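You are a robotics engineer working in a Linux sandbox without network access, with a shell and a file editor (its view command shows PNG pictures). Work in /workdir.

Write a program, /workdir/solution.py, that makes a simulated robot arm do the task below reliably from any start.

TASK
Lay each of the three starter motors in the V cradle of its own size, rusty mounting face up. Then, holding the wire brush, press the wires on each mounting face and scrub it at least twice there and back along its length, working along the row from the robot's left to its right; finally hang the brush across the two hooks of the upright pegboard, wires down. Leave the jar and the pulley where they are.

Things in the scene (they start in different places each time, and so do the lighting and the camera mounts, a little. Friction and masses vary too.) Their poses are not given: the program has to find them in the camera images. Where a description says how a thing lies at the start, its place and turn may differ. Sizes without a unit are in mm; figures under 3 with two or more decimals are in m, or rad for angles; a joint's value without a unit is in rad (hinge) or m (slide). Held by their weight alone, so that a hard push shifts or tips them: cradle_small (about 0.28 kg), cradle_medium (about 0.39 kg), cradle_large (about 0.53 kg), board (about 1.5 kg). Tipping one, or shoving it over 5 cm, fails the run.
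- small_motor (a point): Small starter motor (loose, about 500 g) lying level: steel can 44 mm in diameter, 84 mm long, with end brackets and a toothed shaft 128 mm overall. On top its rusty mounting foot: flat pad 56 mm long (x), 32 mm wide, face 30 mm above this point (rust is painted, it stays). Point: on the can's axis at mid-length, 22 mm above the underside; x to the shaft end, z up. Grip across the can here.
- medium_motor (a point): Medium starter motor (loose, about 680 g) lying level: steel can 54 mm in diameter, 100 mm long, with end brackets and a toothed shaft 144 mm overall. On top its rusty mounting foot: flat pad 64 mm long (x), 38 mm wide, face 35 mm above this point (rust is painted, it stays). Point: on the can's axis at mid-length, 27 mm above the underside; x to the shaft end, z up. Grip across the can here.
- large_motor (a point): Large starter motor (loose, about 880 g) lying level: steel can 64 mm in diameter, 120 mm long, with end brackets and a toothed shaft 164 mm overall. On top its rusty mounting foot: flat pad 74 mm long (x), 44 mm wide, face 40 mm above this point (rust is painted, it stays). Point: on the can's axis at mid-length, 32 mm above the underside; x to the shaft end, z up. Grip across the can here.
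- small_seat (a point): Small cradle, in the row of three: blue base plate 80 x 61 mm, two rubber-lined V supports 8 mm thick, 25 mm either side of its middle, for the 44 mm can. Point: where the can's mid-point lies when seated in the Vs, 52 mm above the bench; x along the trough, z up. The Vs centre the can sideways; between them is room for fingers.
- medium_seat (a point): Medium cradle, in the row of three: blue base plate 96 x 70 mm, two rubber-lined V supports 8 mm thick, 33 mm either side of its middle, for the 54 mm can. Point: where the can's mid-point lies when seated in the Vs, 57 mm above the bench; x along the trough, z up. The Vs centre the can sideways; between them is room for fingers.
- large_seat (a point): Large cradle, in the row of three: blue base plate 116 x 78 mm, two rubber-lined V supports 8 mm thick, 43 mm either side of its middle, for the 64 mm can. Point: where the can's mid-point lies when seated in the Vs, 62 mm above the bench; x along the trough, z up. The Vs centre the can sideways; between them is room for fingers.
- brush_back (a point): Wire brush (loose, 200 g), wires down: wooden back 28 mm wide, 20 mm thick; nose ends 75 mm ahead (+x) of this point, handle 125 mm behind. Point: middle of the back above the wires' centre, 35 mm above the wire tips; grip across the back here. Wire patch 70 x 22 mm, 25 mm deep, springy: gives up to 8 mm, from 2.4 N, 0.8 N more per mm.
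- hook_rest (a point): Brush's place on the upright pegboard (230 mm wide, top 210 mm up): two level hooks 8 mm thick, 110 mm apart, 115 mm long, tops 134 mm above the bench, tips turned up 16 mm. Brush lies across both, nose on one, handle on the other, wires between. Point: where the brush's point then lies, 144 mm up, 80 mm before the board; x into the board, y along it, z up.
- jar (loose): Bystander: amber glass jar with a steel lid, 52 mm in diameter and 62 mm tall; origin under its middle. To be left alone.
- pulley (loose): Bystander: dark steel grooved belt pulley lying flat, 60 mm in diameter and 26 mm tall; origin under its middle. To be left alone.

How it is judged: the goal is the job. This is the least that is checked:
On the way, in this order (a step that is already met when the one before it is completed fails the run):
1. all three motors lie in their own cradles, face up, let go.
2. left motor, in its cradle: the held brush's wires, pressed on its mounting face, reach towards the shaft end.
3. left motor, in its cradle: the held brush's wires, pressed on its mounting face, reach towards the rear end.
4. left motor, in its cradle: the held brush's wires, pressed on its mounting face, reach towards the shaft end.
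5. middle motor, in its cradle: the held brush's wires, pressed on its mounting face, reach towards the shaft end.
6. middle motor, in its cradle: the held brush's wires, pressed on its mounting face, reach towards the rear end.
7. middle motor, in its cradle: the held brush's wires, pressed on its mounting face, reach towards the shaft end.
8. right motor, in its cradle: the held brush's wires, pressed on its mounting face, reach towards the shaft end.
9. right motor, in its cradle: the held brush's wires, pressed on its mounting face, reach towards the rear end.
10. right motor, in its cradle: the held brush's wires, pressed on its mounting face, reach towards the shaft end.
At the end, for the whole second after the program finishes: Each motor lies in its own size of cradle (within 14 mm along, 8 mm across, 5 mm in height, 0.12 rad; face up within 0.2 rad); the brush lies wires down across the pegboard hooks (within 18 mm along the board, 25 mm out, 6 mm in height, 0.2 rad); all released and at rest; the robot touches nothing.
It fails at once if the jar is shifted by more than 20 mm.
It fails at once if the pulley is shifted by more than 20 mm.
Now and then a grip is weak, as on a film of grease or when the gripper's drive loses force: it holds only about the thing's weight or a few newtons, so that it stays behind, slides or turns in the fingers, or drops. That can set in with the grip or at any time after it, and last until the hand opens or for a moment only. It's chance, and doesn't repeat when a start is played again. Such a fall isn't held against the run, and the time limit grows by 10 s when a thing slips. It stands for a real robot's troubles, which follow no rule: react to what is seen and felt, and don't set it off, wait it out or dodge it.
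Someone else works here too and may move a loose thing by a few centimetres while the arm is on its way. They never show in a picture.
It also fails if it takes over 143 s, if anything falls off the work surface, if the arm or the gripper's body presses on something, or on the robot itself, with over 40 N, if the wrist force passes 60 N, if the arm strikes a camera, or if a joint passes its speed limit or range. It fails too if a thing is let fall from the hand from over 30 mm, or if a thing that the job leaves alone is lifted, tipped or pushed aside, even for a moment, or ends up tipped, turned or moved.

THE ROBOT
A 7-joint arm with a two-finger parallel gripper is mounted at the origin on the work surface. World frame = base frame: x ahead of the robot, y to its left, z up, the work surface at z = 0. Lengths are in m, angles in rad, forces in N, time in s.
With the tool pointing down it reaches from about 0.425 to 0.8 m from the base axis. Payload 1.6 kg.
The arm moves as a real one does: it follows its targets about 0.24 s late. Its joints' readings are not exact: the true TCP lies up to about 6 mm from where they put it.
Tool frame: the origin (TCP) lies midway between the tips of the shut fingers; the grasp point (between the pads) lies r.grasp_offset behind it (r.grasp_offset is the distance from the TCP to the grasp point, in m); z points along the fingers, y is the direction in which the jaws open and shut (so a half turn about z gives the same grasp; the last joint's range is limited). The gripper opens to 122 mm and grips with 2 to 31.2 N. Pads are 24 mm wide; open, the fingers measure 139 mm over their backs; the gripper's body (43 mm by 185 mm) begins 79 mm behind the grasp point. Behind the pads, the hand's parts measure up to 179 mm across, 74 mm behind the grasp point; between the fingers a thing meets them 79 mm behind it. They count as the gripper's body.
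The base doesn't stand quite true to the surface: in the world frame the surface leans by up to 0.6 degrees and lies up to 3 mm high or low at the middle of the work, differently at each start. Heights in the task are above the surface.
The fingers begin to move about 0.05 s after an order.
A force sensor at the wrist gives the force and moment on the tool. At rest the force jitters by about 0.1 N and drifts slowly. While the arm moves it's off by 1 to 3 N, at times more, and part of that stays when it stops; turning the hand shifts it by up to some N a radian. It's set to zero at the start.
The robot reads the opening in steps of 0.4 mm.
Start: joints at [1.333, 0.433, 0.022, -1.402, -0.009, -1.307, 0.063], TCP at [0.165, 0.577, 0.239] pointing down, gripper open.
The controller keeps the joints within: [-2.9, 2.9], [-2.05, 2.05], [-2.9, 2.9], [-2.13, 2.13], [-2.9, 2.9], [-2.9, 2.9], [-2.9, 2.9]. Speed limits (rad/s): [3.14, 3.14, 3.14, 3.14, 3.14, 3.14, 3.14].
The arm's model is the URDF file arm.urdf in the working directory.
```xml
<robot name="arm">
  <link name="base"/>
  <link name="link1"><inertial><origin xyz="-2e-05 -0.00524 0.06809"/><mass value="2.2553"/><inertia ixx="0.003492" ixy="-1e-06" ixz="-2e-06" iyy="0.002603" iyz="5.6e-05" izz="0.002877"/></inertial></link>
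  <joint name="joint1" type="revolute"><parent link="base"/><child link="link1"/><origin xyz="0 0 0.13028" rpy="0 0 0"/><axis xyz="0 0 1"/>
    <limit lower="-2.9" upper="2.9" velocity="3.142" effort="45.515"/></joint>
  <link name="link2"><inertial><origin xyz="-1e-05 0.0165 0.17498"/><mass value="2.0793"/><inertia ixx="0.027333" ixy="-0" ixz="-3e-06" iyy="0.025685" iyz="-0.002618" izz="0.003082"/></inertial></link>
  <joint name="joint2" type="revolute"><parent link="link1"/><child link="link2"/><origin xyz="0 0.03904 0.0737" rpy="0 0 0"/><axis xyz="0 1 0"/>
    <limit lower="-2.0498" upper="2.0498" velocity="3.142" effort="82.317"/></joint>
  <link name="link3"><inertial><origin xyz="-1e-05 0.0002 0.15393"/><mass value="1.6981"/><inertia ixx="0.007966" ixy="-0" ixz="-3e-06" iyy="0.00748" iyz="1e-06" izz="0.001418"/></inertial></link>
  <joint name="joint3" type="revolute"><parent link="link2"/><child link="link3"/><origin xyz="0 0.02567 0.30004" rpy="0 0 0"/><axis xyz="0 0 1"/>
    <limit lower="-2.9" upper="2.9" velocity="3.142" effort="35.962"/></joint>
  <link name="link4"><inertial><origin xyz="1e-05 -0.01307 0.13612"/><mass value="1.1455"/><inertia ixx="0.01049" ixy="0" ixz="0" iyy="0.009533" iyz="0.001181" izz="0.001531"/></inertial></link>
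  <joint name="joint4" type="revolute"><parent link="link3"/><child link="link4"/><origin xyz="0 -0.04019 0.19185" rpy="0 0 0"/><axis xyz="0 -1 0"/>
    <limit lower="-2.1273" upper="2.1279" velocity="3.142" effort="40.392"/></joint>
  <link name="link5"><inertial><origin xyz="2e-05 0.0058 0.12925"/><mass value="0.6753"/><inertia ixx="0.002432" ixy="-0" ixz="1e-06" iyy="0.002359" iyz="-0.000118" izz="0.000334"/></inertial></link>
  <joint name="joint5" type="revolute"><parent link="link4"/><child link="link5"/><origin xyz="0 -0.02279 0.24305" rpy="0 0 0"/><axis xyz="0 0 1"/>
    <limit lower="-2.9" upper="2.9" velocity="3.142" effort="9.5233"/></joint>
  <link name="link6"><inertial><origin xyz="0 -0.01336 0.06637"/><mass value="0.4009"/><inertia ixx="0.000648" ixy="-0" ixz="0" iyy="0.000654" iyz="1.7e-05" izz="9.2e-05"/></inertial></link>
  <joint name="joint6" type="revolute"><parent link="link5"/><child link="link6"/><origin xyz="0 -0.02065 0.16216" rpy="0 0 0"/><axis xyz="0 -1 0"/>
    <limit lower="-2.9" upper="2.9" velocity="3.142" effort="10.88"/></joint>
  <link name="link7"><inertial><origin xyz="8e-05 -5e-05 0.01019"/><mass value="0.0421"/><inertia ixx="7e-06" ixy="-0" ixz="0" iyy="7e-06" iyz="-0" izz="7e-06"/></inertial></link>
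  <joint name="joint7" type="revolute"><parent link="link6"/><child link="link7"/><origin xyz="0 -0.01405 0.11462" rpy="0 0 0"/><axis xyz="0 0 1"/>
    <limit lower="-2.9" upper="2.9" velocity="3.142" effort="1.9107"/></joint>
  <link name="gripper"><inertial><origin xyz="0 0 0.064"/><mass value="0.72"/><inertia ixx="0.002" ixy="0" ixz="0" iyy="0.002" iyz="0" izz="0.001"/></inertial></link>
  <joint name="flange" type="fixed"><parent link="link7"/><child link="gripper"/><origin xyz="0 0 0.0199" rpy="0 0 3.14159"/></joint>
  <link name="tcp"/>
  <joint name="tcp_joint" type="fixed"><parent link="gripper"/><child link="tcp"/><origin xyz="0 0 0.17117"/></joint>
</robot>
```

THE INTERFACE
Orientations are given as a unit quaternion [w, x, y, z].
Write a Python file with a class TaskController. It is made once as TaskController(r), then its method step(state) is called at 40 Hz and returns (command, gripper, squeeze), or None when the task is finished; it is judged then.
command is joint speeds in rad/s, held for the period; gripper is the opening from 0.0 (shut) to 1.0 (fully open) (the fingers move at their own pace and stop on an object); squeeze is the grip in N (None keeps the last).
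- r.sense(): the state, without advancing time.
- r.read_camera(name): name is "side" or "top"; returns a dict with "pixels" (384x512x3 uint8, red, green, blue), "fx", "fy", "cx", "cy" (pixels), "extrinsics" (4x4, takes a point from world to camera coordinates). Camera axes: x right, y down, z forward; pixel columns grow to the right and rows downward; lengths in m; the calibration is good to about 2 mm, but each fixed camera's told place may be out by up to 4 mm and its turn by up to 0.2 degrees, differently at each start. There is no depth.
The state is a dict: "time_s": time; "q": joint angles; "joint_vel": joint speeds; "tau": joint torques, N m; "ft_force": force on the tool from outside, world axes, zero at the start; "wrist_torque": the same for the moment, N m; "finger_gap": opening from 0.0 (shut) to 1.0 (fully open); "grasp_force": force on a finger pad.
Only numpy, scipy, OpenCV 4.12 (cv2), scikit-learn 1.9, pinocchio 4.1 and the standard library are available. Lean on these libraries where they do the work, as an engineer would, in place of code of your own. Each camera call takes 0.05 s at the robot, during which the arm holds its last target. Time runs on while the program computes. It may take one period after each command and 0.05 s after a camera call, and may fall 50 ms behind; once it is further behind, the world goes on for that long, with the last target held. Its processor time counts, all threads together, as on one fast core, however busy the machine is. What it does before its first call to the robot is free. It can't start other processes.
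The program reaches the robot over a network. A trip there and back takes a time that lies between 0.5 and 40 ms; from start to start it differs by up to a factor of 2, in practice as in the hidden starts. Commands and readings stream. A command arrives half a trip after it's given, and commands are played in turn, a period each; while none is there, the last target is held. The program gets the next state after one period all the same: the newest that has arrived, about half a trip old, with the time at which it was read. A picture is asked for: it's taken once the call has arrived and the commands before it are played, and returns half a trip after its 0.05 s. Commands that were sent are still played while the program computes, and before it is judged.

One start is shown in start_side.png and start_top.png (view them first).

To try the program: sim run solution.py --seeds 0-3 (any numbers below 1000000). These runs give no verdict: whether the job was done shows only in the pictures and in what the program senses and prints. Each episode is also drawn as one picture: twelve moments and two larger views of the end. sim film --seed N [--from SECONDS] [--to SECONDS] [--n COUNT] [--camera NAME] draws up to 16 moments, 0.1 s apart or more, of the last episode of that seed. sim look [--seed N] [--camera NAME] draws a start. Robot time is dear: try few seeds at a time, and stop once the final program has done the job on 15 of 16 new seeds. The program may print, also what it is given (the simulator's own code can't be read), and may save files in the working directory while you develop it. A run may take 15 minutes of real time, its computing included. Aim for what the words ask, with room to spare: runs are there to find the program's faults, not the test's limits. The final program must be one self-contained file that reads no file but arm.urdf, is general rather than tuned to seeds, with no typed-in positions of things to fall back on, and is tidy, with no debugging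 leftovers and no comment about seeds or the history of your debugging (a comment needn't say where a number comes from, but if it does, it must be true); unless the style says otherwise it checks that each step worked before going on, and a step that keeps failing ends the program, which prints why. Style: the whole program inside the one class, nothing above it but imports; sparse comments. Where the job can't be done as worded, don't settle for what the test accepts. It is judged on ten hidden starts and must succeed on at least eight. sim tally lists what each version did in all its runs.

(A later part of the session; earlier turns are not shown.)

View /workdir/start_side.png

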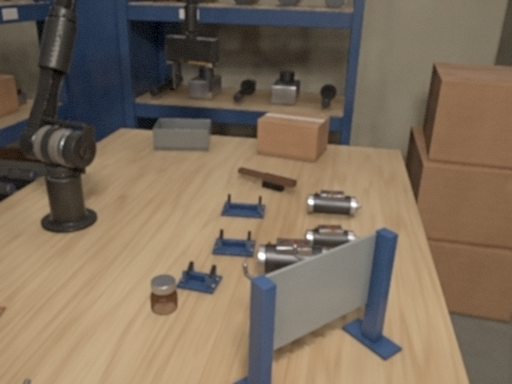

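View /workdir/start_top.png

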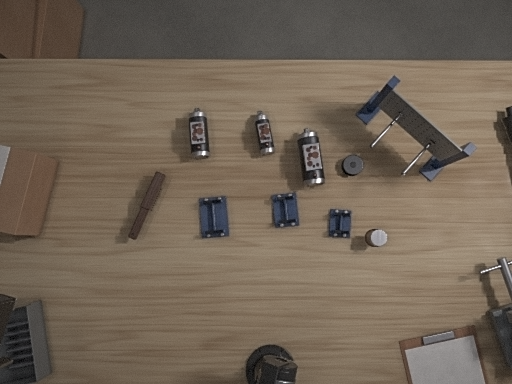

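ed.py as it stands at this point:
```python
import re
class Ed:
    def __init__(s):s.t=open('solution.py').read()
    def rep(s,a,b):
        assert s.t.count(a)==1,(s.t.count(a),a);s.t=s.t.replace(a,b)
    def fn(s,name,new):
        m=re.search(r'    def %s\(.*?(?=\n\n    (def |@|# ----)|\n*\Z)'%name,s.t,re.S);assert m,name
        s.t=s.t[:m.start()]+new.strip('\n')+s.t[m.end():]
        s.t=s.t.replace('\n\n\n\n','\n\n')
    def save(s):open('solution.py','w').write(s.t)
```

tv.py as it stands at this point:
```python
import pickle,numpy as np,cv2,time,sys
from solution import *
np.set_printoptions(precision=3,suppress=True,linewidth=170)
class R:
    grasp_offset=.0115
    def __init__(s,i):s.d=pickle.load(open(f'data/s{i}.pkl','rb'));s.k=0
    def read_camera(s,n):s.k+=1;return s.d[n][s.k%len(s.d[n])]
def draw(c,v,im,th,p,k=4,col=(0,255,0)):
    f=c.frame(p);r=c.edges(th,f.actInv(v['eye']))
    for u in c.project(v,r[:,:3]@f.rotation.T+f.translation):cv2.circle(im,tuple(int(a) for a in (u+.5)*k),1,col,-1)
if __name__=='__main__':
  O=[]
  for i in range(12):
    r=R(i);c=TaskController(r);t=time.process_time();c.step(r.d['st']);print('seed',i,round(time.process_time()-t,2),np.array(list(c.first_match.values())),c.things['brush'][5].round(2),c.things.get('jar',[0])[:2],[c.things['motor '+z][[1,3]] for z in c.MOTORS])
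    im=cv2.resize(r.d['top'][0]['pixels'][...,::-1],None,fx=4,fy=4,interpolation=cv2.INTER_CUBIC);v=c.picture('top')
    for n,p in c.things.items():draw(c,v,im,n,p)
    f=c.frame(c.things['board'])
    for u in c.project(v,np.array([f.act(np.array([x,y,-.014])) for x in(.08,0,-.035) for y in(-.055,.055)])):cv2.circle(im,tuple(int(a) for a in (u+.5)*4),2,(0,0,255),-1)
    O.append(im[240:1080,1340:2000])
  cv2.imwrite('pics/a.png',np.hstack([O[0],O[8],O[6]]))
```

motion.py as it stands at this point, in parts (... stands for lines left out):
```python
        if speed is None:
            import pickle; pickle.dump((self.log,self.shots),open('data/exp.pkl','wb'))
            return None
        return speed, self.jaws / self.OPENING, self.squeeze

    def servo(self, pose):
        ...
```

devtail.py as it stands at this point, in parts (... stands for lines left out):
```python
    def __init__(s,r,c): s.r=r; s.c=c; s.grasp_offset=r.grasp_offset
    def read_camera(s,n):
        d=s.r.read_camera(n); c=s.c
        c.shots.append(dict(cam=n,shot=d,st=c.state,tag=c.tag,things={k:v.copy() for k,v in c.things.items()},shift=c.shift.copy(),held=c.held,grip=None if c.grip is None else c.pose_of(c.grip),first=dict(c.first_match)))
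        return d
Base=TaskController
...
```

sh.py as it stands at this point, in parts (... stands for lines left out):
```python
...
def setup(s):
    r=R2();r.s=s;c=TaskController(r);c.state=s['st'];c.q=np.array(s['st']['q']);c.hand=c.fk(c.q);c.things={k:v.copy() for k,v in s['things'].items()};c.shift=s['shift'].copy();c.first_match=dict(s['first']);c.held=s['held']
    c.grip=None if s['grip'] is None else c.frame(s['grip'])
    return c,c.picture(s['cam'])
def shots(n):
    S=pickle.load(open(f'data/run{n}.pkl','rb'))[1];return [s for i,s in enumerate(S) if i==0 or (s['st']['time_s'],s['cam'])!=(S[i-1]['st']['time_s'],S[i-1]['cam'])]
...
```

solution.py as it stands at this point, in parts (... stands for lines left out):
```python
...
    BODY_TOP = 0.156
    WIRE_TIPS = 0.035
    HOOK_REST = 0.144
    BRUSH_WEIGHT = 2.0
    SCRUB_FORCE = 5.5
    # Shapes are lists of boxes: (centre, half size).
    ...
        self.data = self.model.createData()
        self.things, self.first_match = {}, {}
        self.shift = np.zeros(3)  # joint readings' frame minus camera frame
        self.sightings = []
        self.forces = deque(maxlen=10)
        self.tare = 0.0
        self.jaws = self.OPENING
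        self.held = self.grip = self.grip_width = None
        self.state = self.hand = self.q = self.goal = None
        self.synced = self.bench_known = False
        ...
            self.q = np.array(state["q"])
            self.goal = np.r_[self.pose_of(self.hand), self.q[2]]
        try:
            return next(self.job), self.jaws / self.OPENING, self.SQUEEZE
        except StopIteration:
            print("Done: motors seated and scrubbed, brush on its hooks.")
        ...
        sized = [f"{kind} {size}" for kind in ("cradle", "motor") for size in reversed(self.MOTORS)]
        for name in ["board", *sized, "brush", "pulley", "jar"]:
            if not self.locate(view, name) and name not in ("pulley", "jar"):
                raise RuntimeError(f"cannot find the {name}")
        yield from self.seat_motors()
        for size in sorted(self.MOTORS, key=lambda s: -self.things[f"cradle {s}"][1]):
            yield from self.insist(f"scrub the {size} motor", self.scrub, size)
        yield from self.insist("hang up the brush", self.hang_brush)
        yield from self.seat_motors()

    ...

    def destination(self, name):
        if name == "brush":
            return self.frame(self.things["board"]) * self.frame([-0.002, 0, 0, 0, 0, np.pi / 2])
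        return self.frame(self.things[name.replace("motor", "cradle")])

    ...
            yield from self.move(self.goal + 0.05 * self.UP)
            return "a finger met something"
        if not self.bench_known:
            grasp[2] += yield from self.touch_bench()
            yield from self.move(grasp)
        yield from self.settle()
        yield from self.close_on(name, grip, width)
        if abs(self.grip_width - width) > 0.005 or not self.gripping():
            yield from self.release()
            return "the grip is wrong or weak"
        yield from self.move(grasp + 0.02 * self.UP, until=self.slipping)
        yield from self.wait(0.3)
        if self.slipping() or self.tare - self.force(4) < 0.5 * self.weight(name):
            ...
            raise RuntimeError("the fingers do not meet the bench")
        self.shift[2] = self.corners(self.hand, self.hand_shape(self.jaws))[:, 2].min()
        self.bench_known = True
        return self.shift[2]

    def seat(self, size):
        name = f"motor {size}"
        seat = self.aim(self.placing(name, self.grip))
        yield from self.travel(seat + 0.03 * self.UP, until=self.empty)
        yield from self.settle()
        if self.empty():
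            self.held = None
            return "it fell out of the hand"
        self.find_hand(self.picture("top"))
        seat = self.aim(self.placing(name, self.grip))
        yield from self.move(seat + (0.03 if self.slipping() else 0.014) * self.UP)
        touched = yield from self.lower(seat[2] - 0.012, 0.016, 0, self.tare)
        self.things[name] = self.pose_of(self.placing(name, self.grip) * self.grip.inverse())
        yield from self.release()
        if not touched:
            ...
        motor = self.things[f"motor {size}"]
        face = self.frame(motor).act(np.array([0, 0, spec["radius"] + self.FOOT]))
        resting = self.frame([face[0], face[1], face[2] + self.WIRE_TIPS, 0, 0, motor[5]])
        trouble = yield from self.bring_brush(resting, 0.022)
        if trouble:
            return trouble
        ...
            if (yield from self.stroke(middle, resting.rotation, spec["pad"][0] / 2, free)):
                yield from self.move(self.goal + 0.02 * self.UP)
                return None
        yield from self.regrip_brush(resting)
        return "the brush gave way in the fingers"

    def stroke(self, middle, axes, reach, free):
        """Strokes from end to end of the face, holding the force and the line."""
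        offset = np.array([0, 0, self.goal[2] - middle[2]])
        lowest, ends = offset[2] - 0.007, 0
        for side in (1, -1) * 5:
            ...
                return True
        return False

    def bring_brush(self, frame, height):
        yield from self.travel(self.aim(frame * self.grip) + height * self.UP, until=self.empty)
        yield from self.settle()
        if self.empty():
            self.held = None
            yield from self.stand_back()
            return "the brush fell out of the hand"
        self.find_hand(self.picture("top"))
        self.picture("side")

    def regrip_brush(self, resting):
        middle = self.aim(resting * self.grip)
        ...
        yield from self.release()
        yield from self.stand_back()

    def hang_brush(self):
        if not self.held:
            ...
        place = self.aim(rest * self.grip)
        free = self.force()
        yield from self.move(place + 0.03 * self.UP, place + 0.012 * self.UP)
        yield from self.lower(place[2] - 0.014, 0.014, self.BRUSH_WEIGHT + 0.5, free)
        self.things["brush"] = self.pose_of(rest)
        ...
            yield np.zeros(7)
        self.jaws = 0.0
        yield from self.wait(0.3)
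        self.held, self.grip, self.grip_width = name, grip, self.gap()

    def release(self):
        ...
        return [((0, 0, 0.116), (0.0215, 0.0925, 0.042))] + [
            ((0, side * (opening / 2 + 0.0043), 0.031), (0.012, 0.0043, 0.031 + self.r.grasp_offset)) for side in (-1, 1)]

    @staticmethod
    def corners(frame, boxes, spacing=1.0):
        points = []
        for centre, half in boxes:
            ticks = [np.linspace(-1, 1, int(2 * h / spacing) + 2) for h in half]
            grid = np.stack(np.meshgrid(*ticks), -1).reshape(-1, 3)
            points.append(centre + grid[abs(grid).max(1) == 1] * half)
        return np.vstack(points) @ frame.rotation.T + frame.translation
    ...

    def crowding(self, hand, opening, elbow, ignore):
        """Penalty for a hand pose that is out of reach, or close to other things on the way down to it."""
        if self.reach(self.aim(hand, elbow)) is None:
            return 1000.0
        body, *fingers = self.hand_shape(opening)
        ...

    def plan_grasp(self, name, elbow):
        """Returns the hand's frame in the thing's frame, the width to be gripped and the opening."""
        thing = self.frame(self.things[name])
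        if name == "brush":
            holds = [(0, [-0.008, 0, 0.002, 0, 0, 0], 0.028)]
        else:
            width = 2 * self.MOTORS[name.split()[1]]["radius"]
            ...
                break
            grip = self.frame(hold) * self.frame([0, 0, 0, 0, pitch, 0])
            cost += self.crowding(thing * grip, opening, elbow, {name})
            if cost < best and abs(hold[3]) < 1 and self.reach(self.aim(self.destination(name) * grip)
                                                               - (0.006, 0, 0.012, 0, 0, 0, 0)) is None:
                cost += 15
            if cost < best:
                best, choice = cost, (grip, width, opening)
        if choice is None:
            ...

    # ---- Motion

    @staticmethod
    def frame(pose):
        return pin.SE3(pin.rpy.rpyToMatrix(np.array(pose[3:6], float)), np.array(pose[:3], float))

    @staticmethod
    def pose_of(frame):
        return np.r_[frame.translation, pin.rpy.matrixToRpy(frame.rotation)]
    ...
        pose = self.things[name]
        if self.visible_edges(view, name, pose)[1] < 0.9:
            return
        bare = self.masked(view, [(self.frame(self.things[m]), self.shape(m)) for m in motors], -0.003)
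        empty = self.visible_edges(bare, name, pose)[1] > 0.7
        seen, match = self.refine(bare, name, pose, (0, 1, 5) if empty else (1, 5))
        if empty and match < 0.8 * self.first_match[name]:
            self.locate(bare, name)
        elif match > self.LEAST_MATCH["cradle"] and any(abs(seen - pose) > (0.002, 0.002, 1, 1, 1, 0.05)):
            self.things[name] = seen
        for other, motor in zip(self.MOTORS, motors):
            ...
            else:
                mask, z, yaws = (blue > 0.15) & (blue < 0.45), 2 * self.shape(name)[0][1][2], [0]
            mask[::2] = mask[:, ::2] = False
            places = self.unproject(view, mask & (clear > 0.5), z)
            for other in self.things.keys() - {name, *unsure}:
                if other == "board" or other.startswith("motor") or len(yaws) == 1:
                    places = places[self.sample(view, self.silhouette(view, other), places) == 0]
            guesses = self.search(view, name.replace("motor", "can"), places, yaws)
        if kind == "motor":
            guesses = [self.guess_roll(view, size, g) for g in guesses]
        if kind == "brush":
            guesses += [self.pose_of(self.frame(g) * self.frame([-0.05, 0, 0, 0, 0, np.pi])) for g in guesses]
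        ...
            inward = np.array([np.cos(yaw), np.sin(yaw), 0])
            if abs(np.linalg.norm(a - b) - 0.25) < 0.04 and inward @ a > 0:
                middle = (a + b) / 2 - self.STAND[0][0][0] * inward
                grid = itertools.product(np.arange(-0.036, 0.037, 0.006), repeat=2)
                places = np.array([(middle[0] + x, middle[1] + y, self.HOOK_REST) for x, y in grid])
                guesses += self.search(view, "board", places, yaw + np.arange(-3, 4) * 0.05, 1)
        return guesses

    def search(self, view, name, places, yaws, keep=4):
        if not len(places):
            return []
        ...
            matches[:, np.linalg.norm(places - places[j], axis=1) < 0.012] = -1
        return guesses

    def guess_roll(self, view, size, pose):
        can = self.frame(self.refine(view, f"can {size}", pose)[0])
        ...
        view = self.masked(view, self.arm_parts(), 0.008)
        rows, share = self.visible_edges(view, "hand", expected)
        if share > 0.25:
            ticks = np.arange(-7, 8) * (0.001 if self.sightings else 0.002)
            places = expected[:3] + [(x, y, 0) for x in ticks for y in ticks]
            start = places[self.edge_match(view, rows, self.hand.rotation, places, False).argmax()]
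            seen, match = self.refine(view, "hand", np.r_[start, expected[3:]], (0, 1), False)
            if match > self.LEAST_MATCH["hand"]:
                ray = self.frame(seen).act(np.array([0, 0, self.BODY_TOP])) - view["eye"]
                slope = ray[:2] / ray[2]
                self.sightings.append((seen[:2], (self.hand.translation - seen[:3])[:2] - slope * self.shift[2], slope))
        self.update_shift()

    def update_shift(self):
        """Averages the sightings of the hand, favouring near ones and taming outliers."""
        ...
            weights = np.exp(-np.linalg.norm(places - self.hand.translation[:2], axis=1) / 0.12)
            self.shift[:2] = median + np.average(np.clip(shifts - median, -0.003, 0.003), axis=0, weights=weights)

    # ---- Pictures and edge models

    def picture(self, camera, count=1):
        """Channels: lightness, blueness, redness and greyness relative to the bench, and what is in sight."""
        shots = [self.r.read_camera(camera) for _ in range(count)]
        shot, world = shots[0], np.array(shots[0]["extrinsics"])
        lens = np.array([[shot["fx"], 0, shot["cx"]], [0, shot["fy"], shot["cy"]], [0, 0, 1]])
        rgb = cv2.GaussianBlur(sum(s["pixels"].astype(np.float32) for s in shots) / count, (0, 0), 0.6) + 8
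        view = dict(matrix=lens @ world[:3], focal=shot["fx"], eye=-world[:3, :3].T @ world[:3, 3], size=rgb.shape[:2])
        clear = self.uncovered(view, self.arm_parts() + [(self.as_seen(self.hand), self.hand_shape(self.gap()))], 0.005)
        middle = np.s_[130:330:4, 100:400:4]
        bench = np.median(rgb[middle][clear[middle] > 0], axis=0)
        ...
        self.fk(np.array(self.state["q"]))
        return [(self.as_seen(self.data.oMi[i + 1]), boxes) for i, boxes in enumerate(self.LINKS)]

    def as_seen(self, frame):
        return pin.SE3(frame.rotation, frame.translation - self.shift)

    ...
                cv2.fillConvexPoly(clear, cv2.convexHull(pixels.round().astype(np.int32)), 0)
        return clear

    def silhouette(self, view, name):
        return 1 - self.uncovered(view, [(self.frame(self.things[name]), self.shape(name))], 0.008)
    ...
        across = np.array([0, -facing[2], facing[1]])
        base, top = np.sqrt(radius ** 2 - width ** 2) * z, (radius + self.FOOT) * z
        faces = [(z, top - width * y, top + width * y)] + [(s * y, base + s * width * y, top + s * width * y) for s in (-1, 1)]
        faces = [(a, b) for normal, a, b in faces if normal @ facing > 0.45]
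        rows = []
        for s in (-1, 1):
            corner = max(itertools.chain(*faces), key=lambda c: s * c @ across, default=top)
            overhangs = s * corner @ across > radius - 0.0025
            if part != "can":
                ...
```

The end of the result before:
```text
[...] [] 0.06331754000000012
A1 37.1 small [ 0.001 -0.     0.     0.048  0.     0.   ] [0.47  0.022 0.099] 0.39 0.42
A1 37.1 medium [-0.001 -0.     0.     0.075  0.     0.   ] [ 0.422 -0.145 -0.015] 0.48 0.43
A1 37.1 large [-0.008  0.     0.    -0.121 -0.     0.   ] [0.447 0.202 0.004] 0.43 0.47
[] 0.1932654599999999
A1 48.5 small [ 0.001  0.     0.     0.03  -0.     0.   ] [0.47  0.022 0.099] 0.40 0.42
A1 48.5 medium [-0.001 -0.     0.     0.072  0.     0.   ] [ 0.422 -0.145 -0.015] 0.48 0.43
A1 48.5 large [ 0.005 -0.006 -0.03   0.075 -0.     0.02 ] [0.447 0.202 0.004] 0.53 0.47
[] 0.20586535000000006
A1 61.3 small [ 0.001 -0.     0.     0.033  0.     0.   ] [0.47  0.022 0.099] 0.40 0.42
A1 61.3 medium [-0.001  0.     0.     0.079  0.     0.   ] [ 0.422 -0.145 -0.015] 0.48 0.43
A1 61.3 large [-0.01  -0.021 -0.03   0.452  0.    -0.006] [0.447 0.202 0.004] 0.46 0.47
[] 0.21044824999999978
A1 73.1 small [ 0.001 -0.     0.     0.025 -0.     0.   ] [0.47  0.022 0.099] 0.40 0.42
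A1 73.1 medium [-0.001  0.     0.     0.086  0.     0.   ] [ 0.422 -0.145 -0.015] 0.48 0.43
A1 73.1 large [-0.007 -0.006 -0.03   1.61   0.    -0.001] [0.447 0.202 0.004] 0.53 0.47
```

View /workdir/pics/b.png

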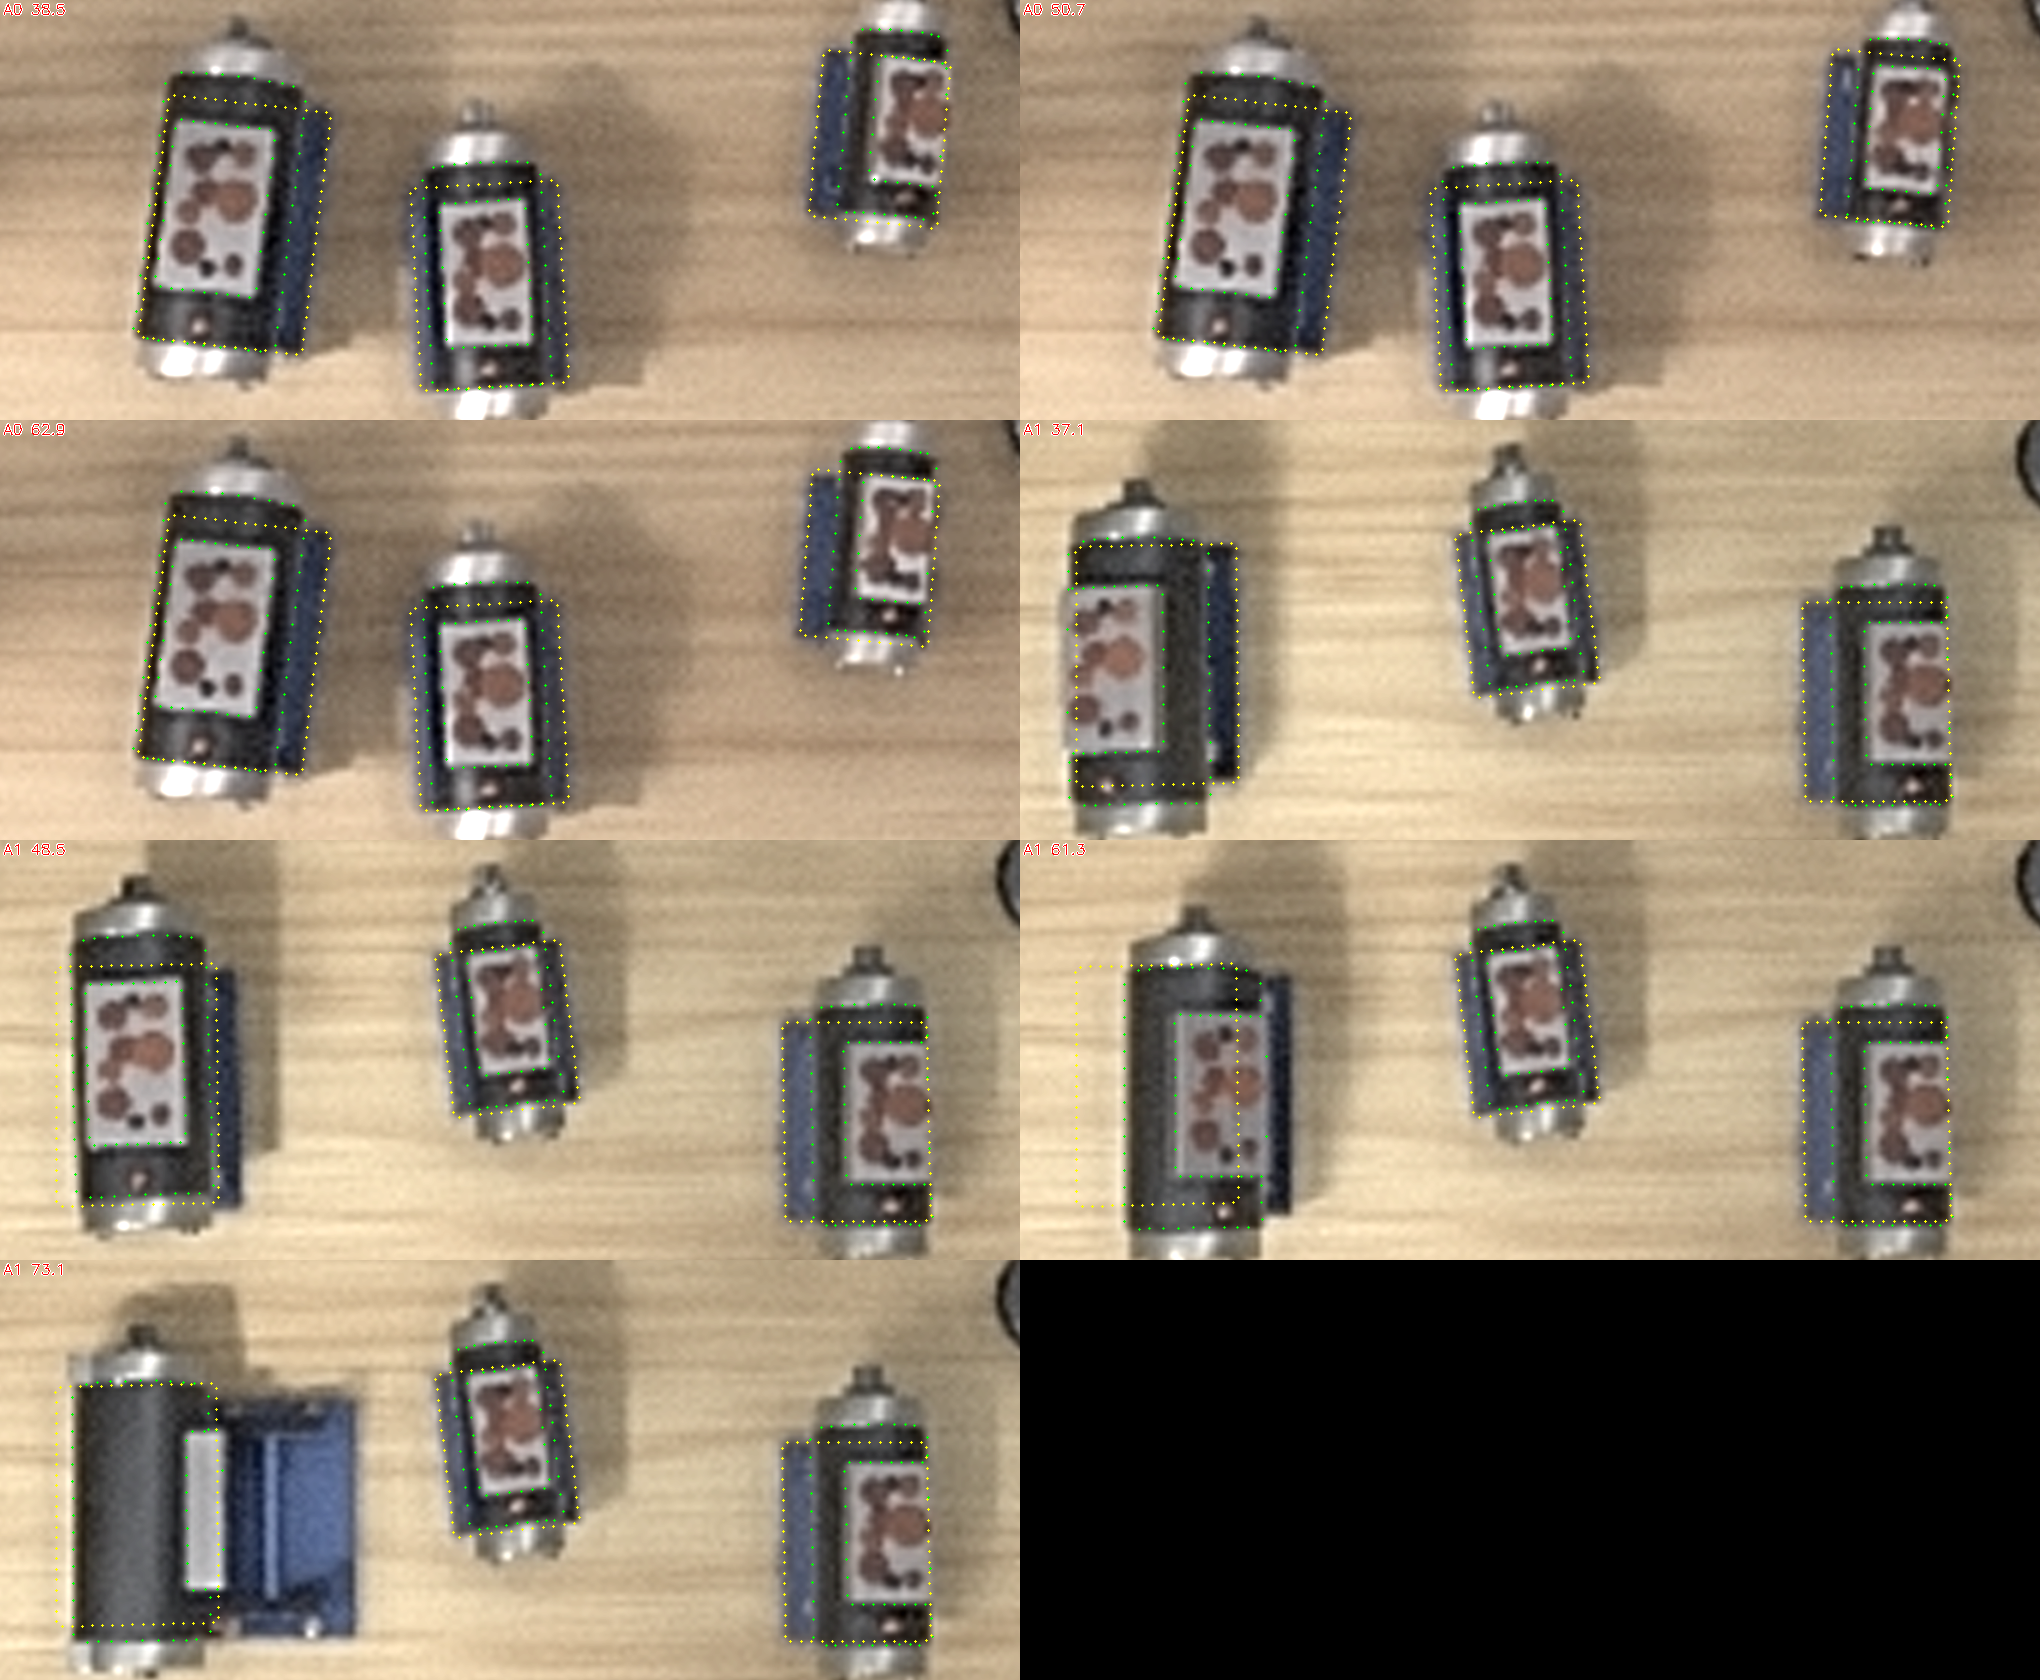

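```bash
cd /workdir; cat > e2.py <<'E'
from ed import Ed
e=Ed()
e.rep("""        faces = [(a, b) for normal, a, b in faces if normal @ facing > 0.45]
""","""        corners = [c for normal, a, b in faces if normal @ facing > 0 for c in (a, b)]
        faces = [(a, b) for normal, a, b in faces if normal @ facing > 0.45]
""")
e.rep("max(itertools.chain(*faces), key","max(corners, key")
e.rep("guesses = [self.guess_roll(view, size, g) for g in guesses]","guesses = [rolled for g in guesses for rolled in self.guess_rolls(view, size, g)]")
e.fn('guess_roll','''
    def guess_rolls(self, view, size, pose):
        """Face up, and the roll at which the pad shows best."""
        pose = self.refine(view, f"can {size}", pose)[0]
        frames = [self.frame(pose + (0, 0, 0, roll, 0, 0)) for roll in np.linspace(-1.92, 1.92, 25)]
        rolled = self.pose_of(max(frames, key=lambda f: self.edge_match(
            view, self.edges(f"pad {size}", f.actInv(view["eye"])), f.rotation, f.translation[None], False)[0]))
        return [pose, rolled] if abs(rolled[3]) > 0.1 else [pose]
''')
e.rep("""        bare = self.masked(view, [(self.frame(self.things[m]), self.shape(m)) for m in motors], -0.003)
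        empty = self.visible_edges(bare, name, pose)[1] > 0.7
        seen, match = self.refine(bare, name, pose, (0, 1, 5) if empty else (1, 5))
        if empty and match < 0.8 * self.first_match[name]:
            self.locate(bare, name)
        elif match""","""        bare = self.masked(view, self.parts(self.things.keys() - {name}), -0.003)
        free = (0, 1, 5) if self.visible_edges(bare, name, pose)[1] > 0.7 else (1, 5)
        seen, match = self.refine(bare, name, pose, free)
        if match < 0.75 * self.first_match[name]:
            places = pose[:3] + self.grid(0.048, 0.004)
            seen, match = self.refine(bare, name, self.search(bare, name, places, pose[5] + np.arange(-6, 7) * 0.1, 1)[0])
        if match""")
e.rep("""                grid = itertools.product(np.arange(-0.036, 0.037, 0.006), repeat=2)
                places = np.array([(middle[0] + x, middle[1] + y, self.HOOK_REST) for x, y in grid])
""","""                places = np.r_[middle[:2], self.HOOK_REST] + self.grid(0.036, 0.006)
""")
e.rep("""            ticks = np.arange(-7, 8) * (0.001 if self.sightings else 0.002)
            places = expected[:3] + [(x, y, 0) for x in ticks for y in ticks]
""","""            places = expected[:3] + self.grid(0.006 if len(self.sightings) > 2 else 0.015, 0.0015)
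""")
e.rep("    def search(self","""    @staticmethod
    def grid(extent, step):
        ticks = np.arange(-extent, extent + step / 2, step)
        return np.array([(x, y, 0) for x in ticks for y in ticks])

    def search(self""")
e.fn('silhouette','''
    def parts(self, names):
        return [(self.frame(self.things[name]), self.shape(name)) for name in names]
''')
e.rep("""            for other in self.things.keys() - {name, *unsure}:
                if other == "board" or other.startswith("motor") or len(yaws) == 1:
                    places = places[self.sample(view, self.silhouette(view, other), places) == 0]
""","")
e.rep("""            places = self.unproject(view, mask & (clear > 0.5), z)
""","""            taken = [other for other in self.things.keys() - {name, *unsure}
                     if kind in ("jar", "pulley") or (kind != "brush" and other.startswith(("board", kind)))]
            places = self.unproject(view, mask & (clear * self.uncovered(view, self.parts(taken), 0.008) > 0.5), z)
""")
# ---- job
e.rep("self.jaws = self.OPENING\n        self.held","self.jaws, self.squeeze = self.OPENING, self.SQUEEZE\n        self.held")
e.rep("self.jaws / self.OPENING, self.SQUEEZE","self.jaws / self.OPENING, self.squeeze")
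e.rep("        self.sightings = []\n","        self.side_shift = np.zeros(3)  # side camera's frame minus top camera's\n        self.sightings = []\n")
e.rep("""                raise RuntimeError(f"cannot find the {name}")
""","""                raise RuntimeError(f"cannot find the {name}")
        self.align_side_camera()
""")
e.rep("""            grasp[2] += yield from self.touch_bench()
            yield from self.move(grasp)
""","""            yield from self.touch_bench()
            grasp = self.aim(self.frame(self.things[name]) * grip, elbow)
            yield from self.move(grasp)
""")
e.rep("        return self.shift[2]\n","        self.update_shift()\n")
e.rep("grasp + 0.02 * self.UP, until","grasp + 0.022 * self.UP, until")
e.fn('seat','''
    def seat(self, size):
        name = f"motor {size}"
        hand = self.placing(name, self.grip)
        yield from self.carry(hand, 0.03)
        if not self.held:
            return "it fell out of the hand"
        touched = yield from self.set_down(hand)
        self.things[name] = self.pose_of(hand * self.grip.inverse())
        yield from self.release()
        if not touched:
            return "it did not meet the cradle"
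''')
e.fn('scrub','''
    def on_face(self, size):
        """The brush's frame when its wires just touch the middle of a mounting face."""
        motor = self.things[f"motor {size}"]
        x, y, z = self.frame(motor).act(np.array([0, 0, self.MOTORS[size]["radius"] + self.FOOT]))
        return self.frame([x, y, z + self.WIRE_TIPS, 0, 0, motor[5]])

    def scrub(self, size):
        if not self.held:
            yield from self.insist("pick up the brush", self.pick, "brush")
        face = self.on_face(size)
        yield from self.carry(face * self.grip, 0.02)
        if not self.held:
            yield from self.stand_back()
            return "the brush fell out of the hand"
        if self.brush_slipped():
            yield from self.regrip_brush(face)
            return "the brush slipped on the way"
        middle, free = self.aim(face * self.grip), self.force()
        yield from self.move(middle + 0.01 * self.UP)
        pressed = yield from self.lower(middle[2] - 0.016, 0.014, 3.5, free)
        done = pressed and (yield from self.stroke(middle, face.rotation, self.MOTORS[size]["pad"][0] / 2, free))
        yield from self.move(np.r_[middle[:2], self.goal[2:]])
        yield from self.wait(0.4)
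        if self.brush_slipped() or not done:
            yield from self.regrip_brush(face)
            return "the brush gave way in the fingers"
        yield from self.move(self.goal + 0.02 * self.UP)
''')
e.rep("""offset = np.array([0, 0, self.goal[2] - middle[2]])""","""offset = np.array([0, 0, self.goal[2] - middle[2] - 0.002])""")
e.fn('bring_brush','''
    def carry(self, hand, height):
        yield from self.travel(self.aim(hand) + height * self.UP, until=self.empty)
        yield from self.settle()
        if self.empty():
            self.held = None
        else:
            self.find_hand(self.picture("top"))

    def set_down(self, hand):
        """Lowers the held thing until its weight is borne; returns whether it met anything."""
        place, bearing = self.aim(hand), max(self.weight(self.held), 2.5)
        free = min(self.force(), self.tare - 0.6 * self.weight(self.held))
        yield from self.move(place + min(0.016, self.goal[2] - place[2]) * self.UP)
        touched = yield from self.lower(place[2] - 0.014, 0.016, bearing, free)
        if touched and self.goal[2] > place[2] + 0.011:
            # It hangs askew: a light grip lets it turn level on the way down.
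            self.squeeze = 0.5 * self.weight(self.held) + 1.5
            yield from self.lower(place[2], 0.016, bearing + 10, free)
        return touched
''')
e.fn('regrip_brush','''
    def regrip_brush(self, face):
        """Stands the brush on a mounting face and takes a fresh grip."""
        yield from self.set_down(face * self.grip)
        self.brush_slipped()
        along = face.actInv(self.as_seen(self.hand) * self.grip.inverse()).translation[0]
        self.jaws, self.squeeze = self.BRUSH_WIDTH + 0.016, self.SQUEEZE
        yield from self.wait(0.3)
        yield from self.move(self.aim(face * self.frame([along, 0, 0, 0, 0, 0]) * self.planned_grip))
        yield from self.settle()
        yield from self.close_on("brush", self.planned_grip, self.BRUSH_WIDTH)
''')
e.fn('hang_brush','''
    def hang_brush(self, nearest):
        if not self.held:
            yield from self.insist("pick up the brush", self.pick, "brush")
        rest = self.destination("brush")
        # Leaning away from the board keeps the gripper's body clear of its top edge.
        leaning = rest * self.frame([0, 0.004, 0, -0.06, 0, 0])
        yield from self.carry(leaning * self.grip, 0.05)
        if not self.held:
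            yield from self.stand_back()
            return "the brush fell out of the hand"
        self.brush_slipped()
        yield from self.set_down(leaning * self.grip)
        self.things["brush"] = self.pose_of(rest)
        yield from self.release()
        yield from self.stand_back()
        if any(abs(self.relative("brush", rest)) > (0.012, 0.018, 0.005, 0.15, 0.15, 0.14)):
            return "it does not lie squarely on the hooks"
''')
e.rep("self.hang_brush)","self.hang_brush, size)")
e.rep("[-0.002, 0, 0, 0, 0, np.pi / 2]","[0, 0, 0, 0, 0, np.pi / 2]")
e.rep("    BRUSH_WEIGHT","    BRUSH_WIDTH = 0.028\n    BRUSH_WEIGHT")
e.rep("0, 0, 0], 0.028)]","0, 0, 0], self.BRUSH_WIDTH)]")
e.rep("""        self.held = None
        yield from self.wait(0.25)""","""        self.held, self.squeeze = None, self.SQUEEZE
        yield from self.wait(0.25)""")
e.rep("self.held, self.grip, self.grip_width = name, grip, self.gap()","self.held, self.grip, self.planned_grip, self.grip_width = name, grip, grip, self.gap()")
e.rep("self.held = self.grip = self.grip_width","self.held = self.grip = self.planned_grip = self.grip_width")
e.rep("""            if cost < best and abs(hold[3]) < 1 and self.reach(self.aim(self.destination(name) * grip)
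                                                               - (0.006, 0, 0.012, 0, 0, 0, 0)) is None:
                cost += 15
""","""            if cost < best and abs(hold[3]) < 1 and not all(self.reachable(self.aim(stop * grip)) for stop in stops):
                cost += 15
""")
e.rep("""self.BRUSH_WIDTH)]
        else:
""","""self.BRUSH_WIDTH)]
            stops = [self.on_face(s) * self.frame([-0.046, 0, -0.012, 0, 0, 0]) for s in self.MOTORS]
        else:
            stops = [self.destination(name) * self.frame([-0.006, 0, -0.012, 0, 0, 0])]
""")
e.rep("if self.reach(self.aim(hand, elbow)) is None:","if not self.reachable(self.aim(hand, elbow)):")
e.fn('reach','''
    def reachable(self, pose):
        reached = self.fk(self.ik(pose, self.q, 12))
        return np.linalg.norm(pin.log6(reached.actInv(self.frame(pose))).vector) < 0.0005
''')
e.rep("""        thing = self.frame(self.things[name])
        if name == "brush":""","""        if self.things[name][2] < 0.04 and abs(self.things[name][3]) < 0.25:
            self.things[name][3] = 0.0  # its flat feet stand on the bench
        thing = self.frame(self.things[name])
        if name == "brush":""")
e.rep("    # ---- Pictures","""    def align_side_camera(self):
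        view, pose = self.picture("side"), self.things["brush"]
        places = pose[:3] + self.grid(0.016, 0.002)[:, (0, 2, 1)]
        seen, _ = self.refine(view, "brush", self.search(view, "brush", places, [pose[5]], 1)[0], (0, 2))
        self.side_shift = (seen - pose)[:3]

    def brush_slipped(self):
        \"\"\"Checks the grip, and from the side how the brush sits in the fingers; takes note if that has changed.\"\"\"
        view = self.masked(self.picture("side"), self.parts(["board"]) + self.hand_parts(), 0.004)
        hand, fits = self.as_seen(self.hand), []
        slides = self.grid(0.036, 0.004)[:, (0, 2, 1)] * (1, 1, 0.6) @ hand.rotation.T
        for pitch in np.arange(-18, 19) * 0.07:
            frame = hand * self.frame([0, 0, 0, 0, pitch, 0]) * self.planned_grip.inverse()
            matches = self.edge_match(view, self.edges("brush", frame.actInv(view["eye"])), frame.rotation,
                                      frame.translation + slides, True)
            fits.append((matches.max(), self.pose_of(frame) + np.r_[slides[matches.argmax()], 0, 0, 0]))
        believed = hand * self.grip.inverse()
        seen, match = self.refine(view, "brush", self.pose_of(believed), (0, 2, 4))
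        other, other_match = self.refine(view, "brush", max(fits, key=lambda fit: fit[0])[1], (0, 2, 4))
        if other_match > 1.1 * match:
            seen, match = other, other_match
        change = self.pose_of(believed.actInv(self.frame(seen))) * (1, 0, 1, 0, 1, 0)
        moved = match > self.LEAST_MATCH["brush"] and any(abs(change) > (0.007, 1, 0.012, 1, 0.06, 1))
        self.dbg = (change * 1000)[[0, 2, 4]].round(1), round(match, 2), round(other_match, 2)
        if moved:
            self.grip = self.frame(change).actInv(self.grip)
        return moved or not self.gripping()

    # ---- Pictures""")
e.rep("self.arm_parts() + [(self.as_seen(self.hand), self.hand_shape(self.gap()))]","self.arm_parts() + self.hand_parts()")
e.rep("    def as_seen(","""    def hand_parts(self):
        return [(self.as_seen(self.hand), self.hand_shape(self.gap()))]

    def as_seen(""")
e.rep("""        lens = np.array""","""        if camera == "side":
            world[:3, 3] += world[:3, :3] @ self.side_shift
        lens = np.array""")
e.save()
E
python e2.py; export OMP_NUM_THREADS=1; python tv.py
cat >> devtail.py <<'E'
    def brush_slipped(s):
        o=super().brush_slipped();s.note('inhand',o,*s.dbg);return o
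    def align_side_camera(s):
        super().align_side_camera();s.note('side',s.side_shift*1e3,s.lastm)
E
sed -i 's/shift=c.shift.copy(),/shift=c.shift.copy(),side=c.side_shift.copy(),/' devtail.py
sed -i "s/    return c,c.picture/    c.planned_grip=c.grip;c.side_shift=s.get('side',np.zeros(3))\n    return c,c.picture/" sh.py
cat > t5.py <<'E'
from sh import *
for i in range(11,-1,-1):
    r=R(i);c0=TaskController(r);c0.step(r.d['st']);print(c0.side_shift*1e3)
O=[]
for s in shots('A0'):
    if s['cam']=='side':
        s['side']=c0.side_shift;c,v=setup(s);c.shift[:2]=-.007,-.003;t=time.process_time();print(c.brush_slipped(),c.dbg,time.process_time()-t)
        im=big(s);p=c.pose_of(c.as_seen(c.hand)*c.grip.inverse());draw(c,v,im,'brush',p);O.append(crop(im,c.project(v,p[:3]),150,100))
grid(O,3)
E
python t5.py
```

View /workdir/pics/a.png

```text
seed 0 0.99 [0.451 0.389 0.383 0.359 0.535 0.547 0.466 0.545 0.375 0.464] 0.2 [ 0.434 -0.279] [array([0.185, 0.094]), array([-0.111, -0.01 ]), array([0.092, 0.022])]
seed 1 0.94 [0.446 0.407 0.348 0.363 0.494 0.445 0.444 0.492 0.375 0.409] 0.4 [ 0.415 -0.276] [array([0.105, 0.082]), array([0.274, 0.096]), array([-0.089, -0.053])]
seed 2 1.04 [0.421 0.389 0.379 0.36  0.5   0.494 0.459 0.533 0.392 0.354] 0.3 [ 0.444 -0.251] [array([ 0.052, -0.029]), array([-0.079, -0.022]), array([0.194, 0.042])]
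seed 3 1.03 [0.417 0.36  0.372 0.355 0.554 0.501 0.536 0.456 0.383 0.389] 0.32 [ 0.398 -0.278] [array([ 0.279, -0.012]), array([-0.113, -0.032]), array([ 0.06 , -0.009])]
seed 4 1.03 [0.429 0.386 0.371 0.375 0.552 0.557 0.531 0.507 0.396 0.412] 0.15 [ 0.367 -0.308] [array([0.271, 0.018]), array([-0.122, -0.07 ]), array([0.067, 0.028])]
seed 5 1.02 [0.452 0.403 0.385 0.389 0.476 0.524 0.505 0.542 0.406 0.41 ] 0.05 [ 0.39  -0.307] [array([0.058, 0.043]), array([-0.028, -0.032]), array([0.268, 0.07 ])]
seed 6 0.94 [0.401 0.307 0.3   0.29  0.546 0.487 0.496 0.452 0.317 0.415] -0.01 [ 0.382 -0.304] [array([-0.14 , -0.073]), array([0.241, 0.004]), array([0.059, 0.003])]
seed 7 0.99 [0.386 0.389 0.367 0.377 0.573 0.57  0.564 0.562 0.409 0.361] -0.05 [ 0.374 -0.303] [array([-0.142, -0.022]), array([ 0.188, -0.019]), array([0.093, 0.038])]
seed 8 1.04 [0.386 0.375 0.358 0.358 0.577 0.58  0.552 0.515 0.309 0.461] -0.14 [ 0.363 -0.298] [array([0.26 , 0.063]), array([ 0.017, -0.027]), array([-0.137, -0.023])]
seed 9 0.93 [0.43  0.406 0.394 0.374 0.532 0.494 0.499 0.583 0.41  0.404] -0.39 [ 0.417 -0.279] [array([-0.042, -0.063]), array([0.22 , 0.061]), array([ 0.089, -0.015])]
seed 10 1.04 [0.444 0.339 0.331 0.336 0.441 0.488 0.481 0.465 0.362 0.425] 0.07 [ 0.39  -0.304] [array([-0.099, -0.028]), array([0.055, 0.035]), array([0.236, 0.065])]
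seed 11 0.91 [0.43  0.388 0.377 0.379 0.561 0.552 0.539 0.515 0.371 0.388] 0.26 [ 0.409 -0.322] [array([ 0.024, -0.02 ]), array([0.199, 0.048]), array([-0.078, -0.011])]
[4.481 0.128 0.073]
[-5.405  0.043  5.856]
[-11.579   0.64   -0.682]
[ 0.101 -0.014 -3.522]
[-2.186  0.009  4.512]
[5.484 0.004 3.802]
[-1.895  0.005  4.534]
[-2.902  0.162  1.391]
[ 1.982 -0.006 -6.67 ]
[ 1.908 -0.028  2.12 ]
[ 5.598 -0.169 -4.794]
[-5.249 -0.255  5.946]
False (array([  1.2,   3.2, -34. ]), np.float64(0.32), np.float64(0.32)) 0.12846975999999977
False (array([  2.2,   2.3, -13.8]), np.float64(0.38), np.float64(0.38)) 0.12524216000000088
False (array([-0.3, -1.9,  1.7]), np.float64(0.4), np.float64(0.4)) 0.1302066600000007
False (array([  0.4,  -1.8, -26.6]), np.float64(0.36), np.float64(0.3)) 0.12311845999999882
False (array([-0.8, -4. ,  8.9]), np.float64(0.37), np.float64(0.37)) 0.1228565899999996
```

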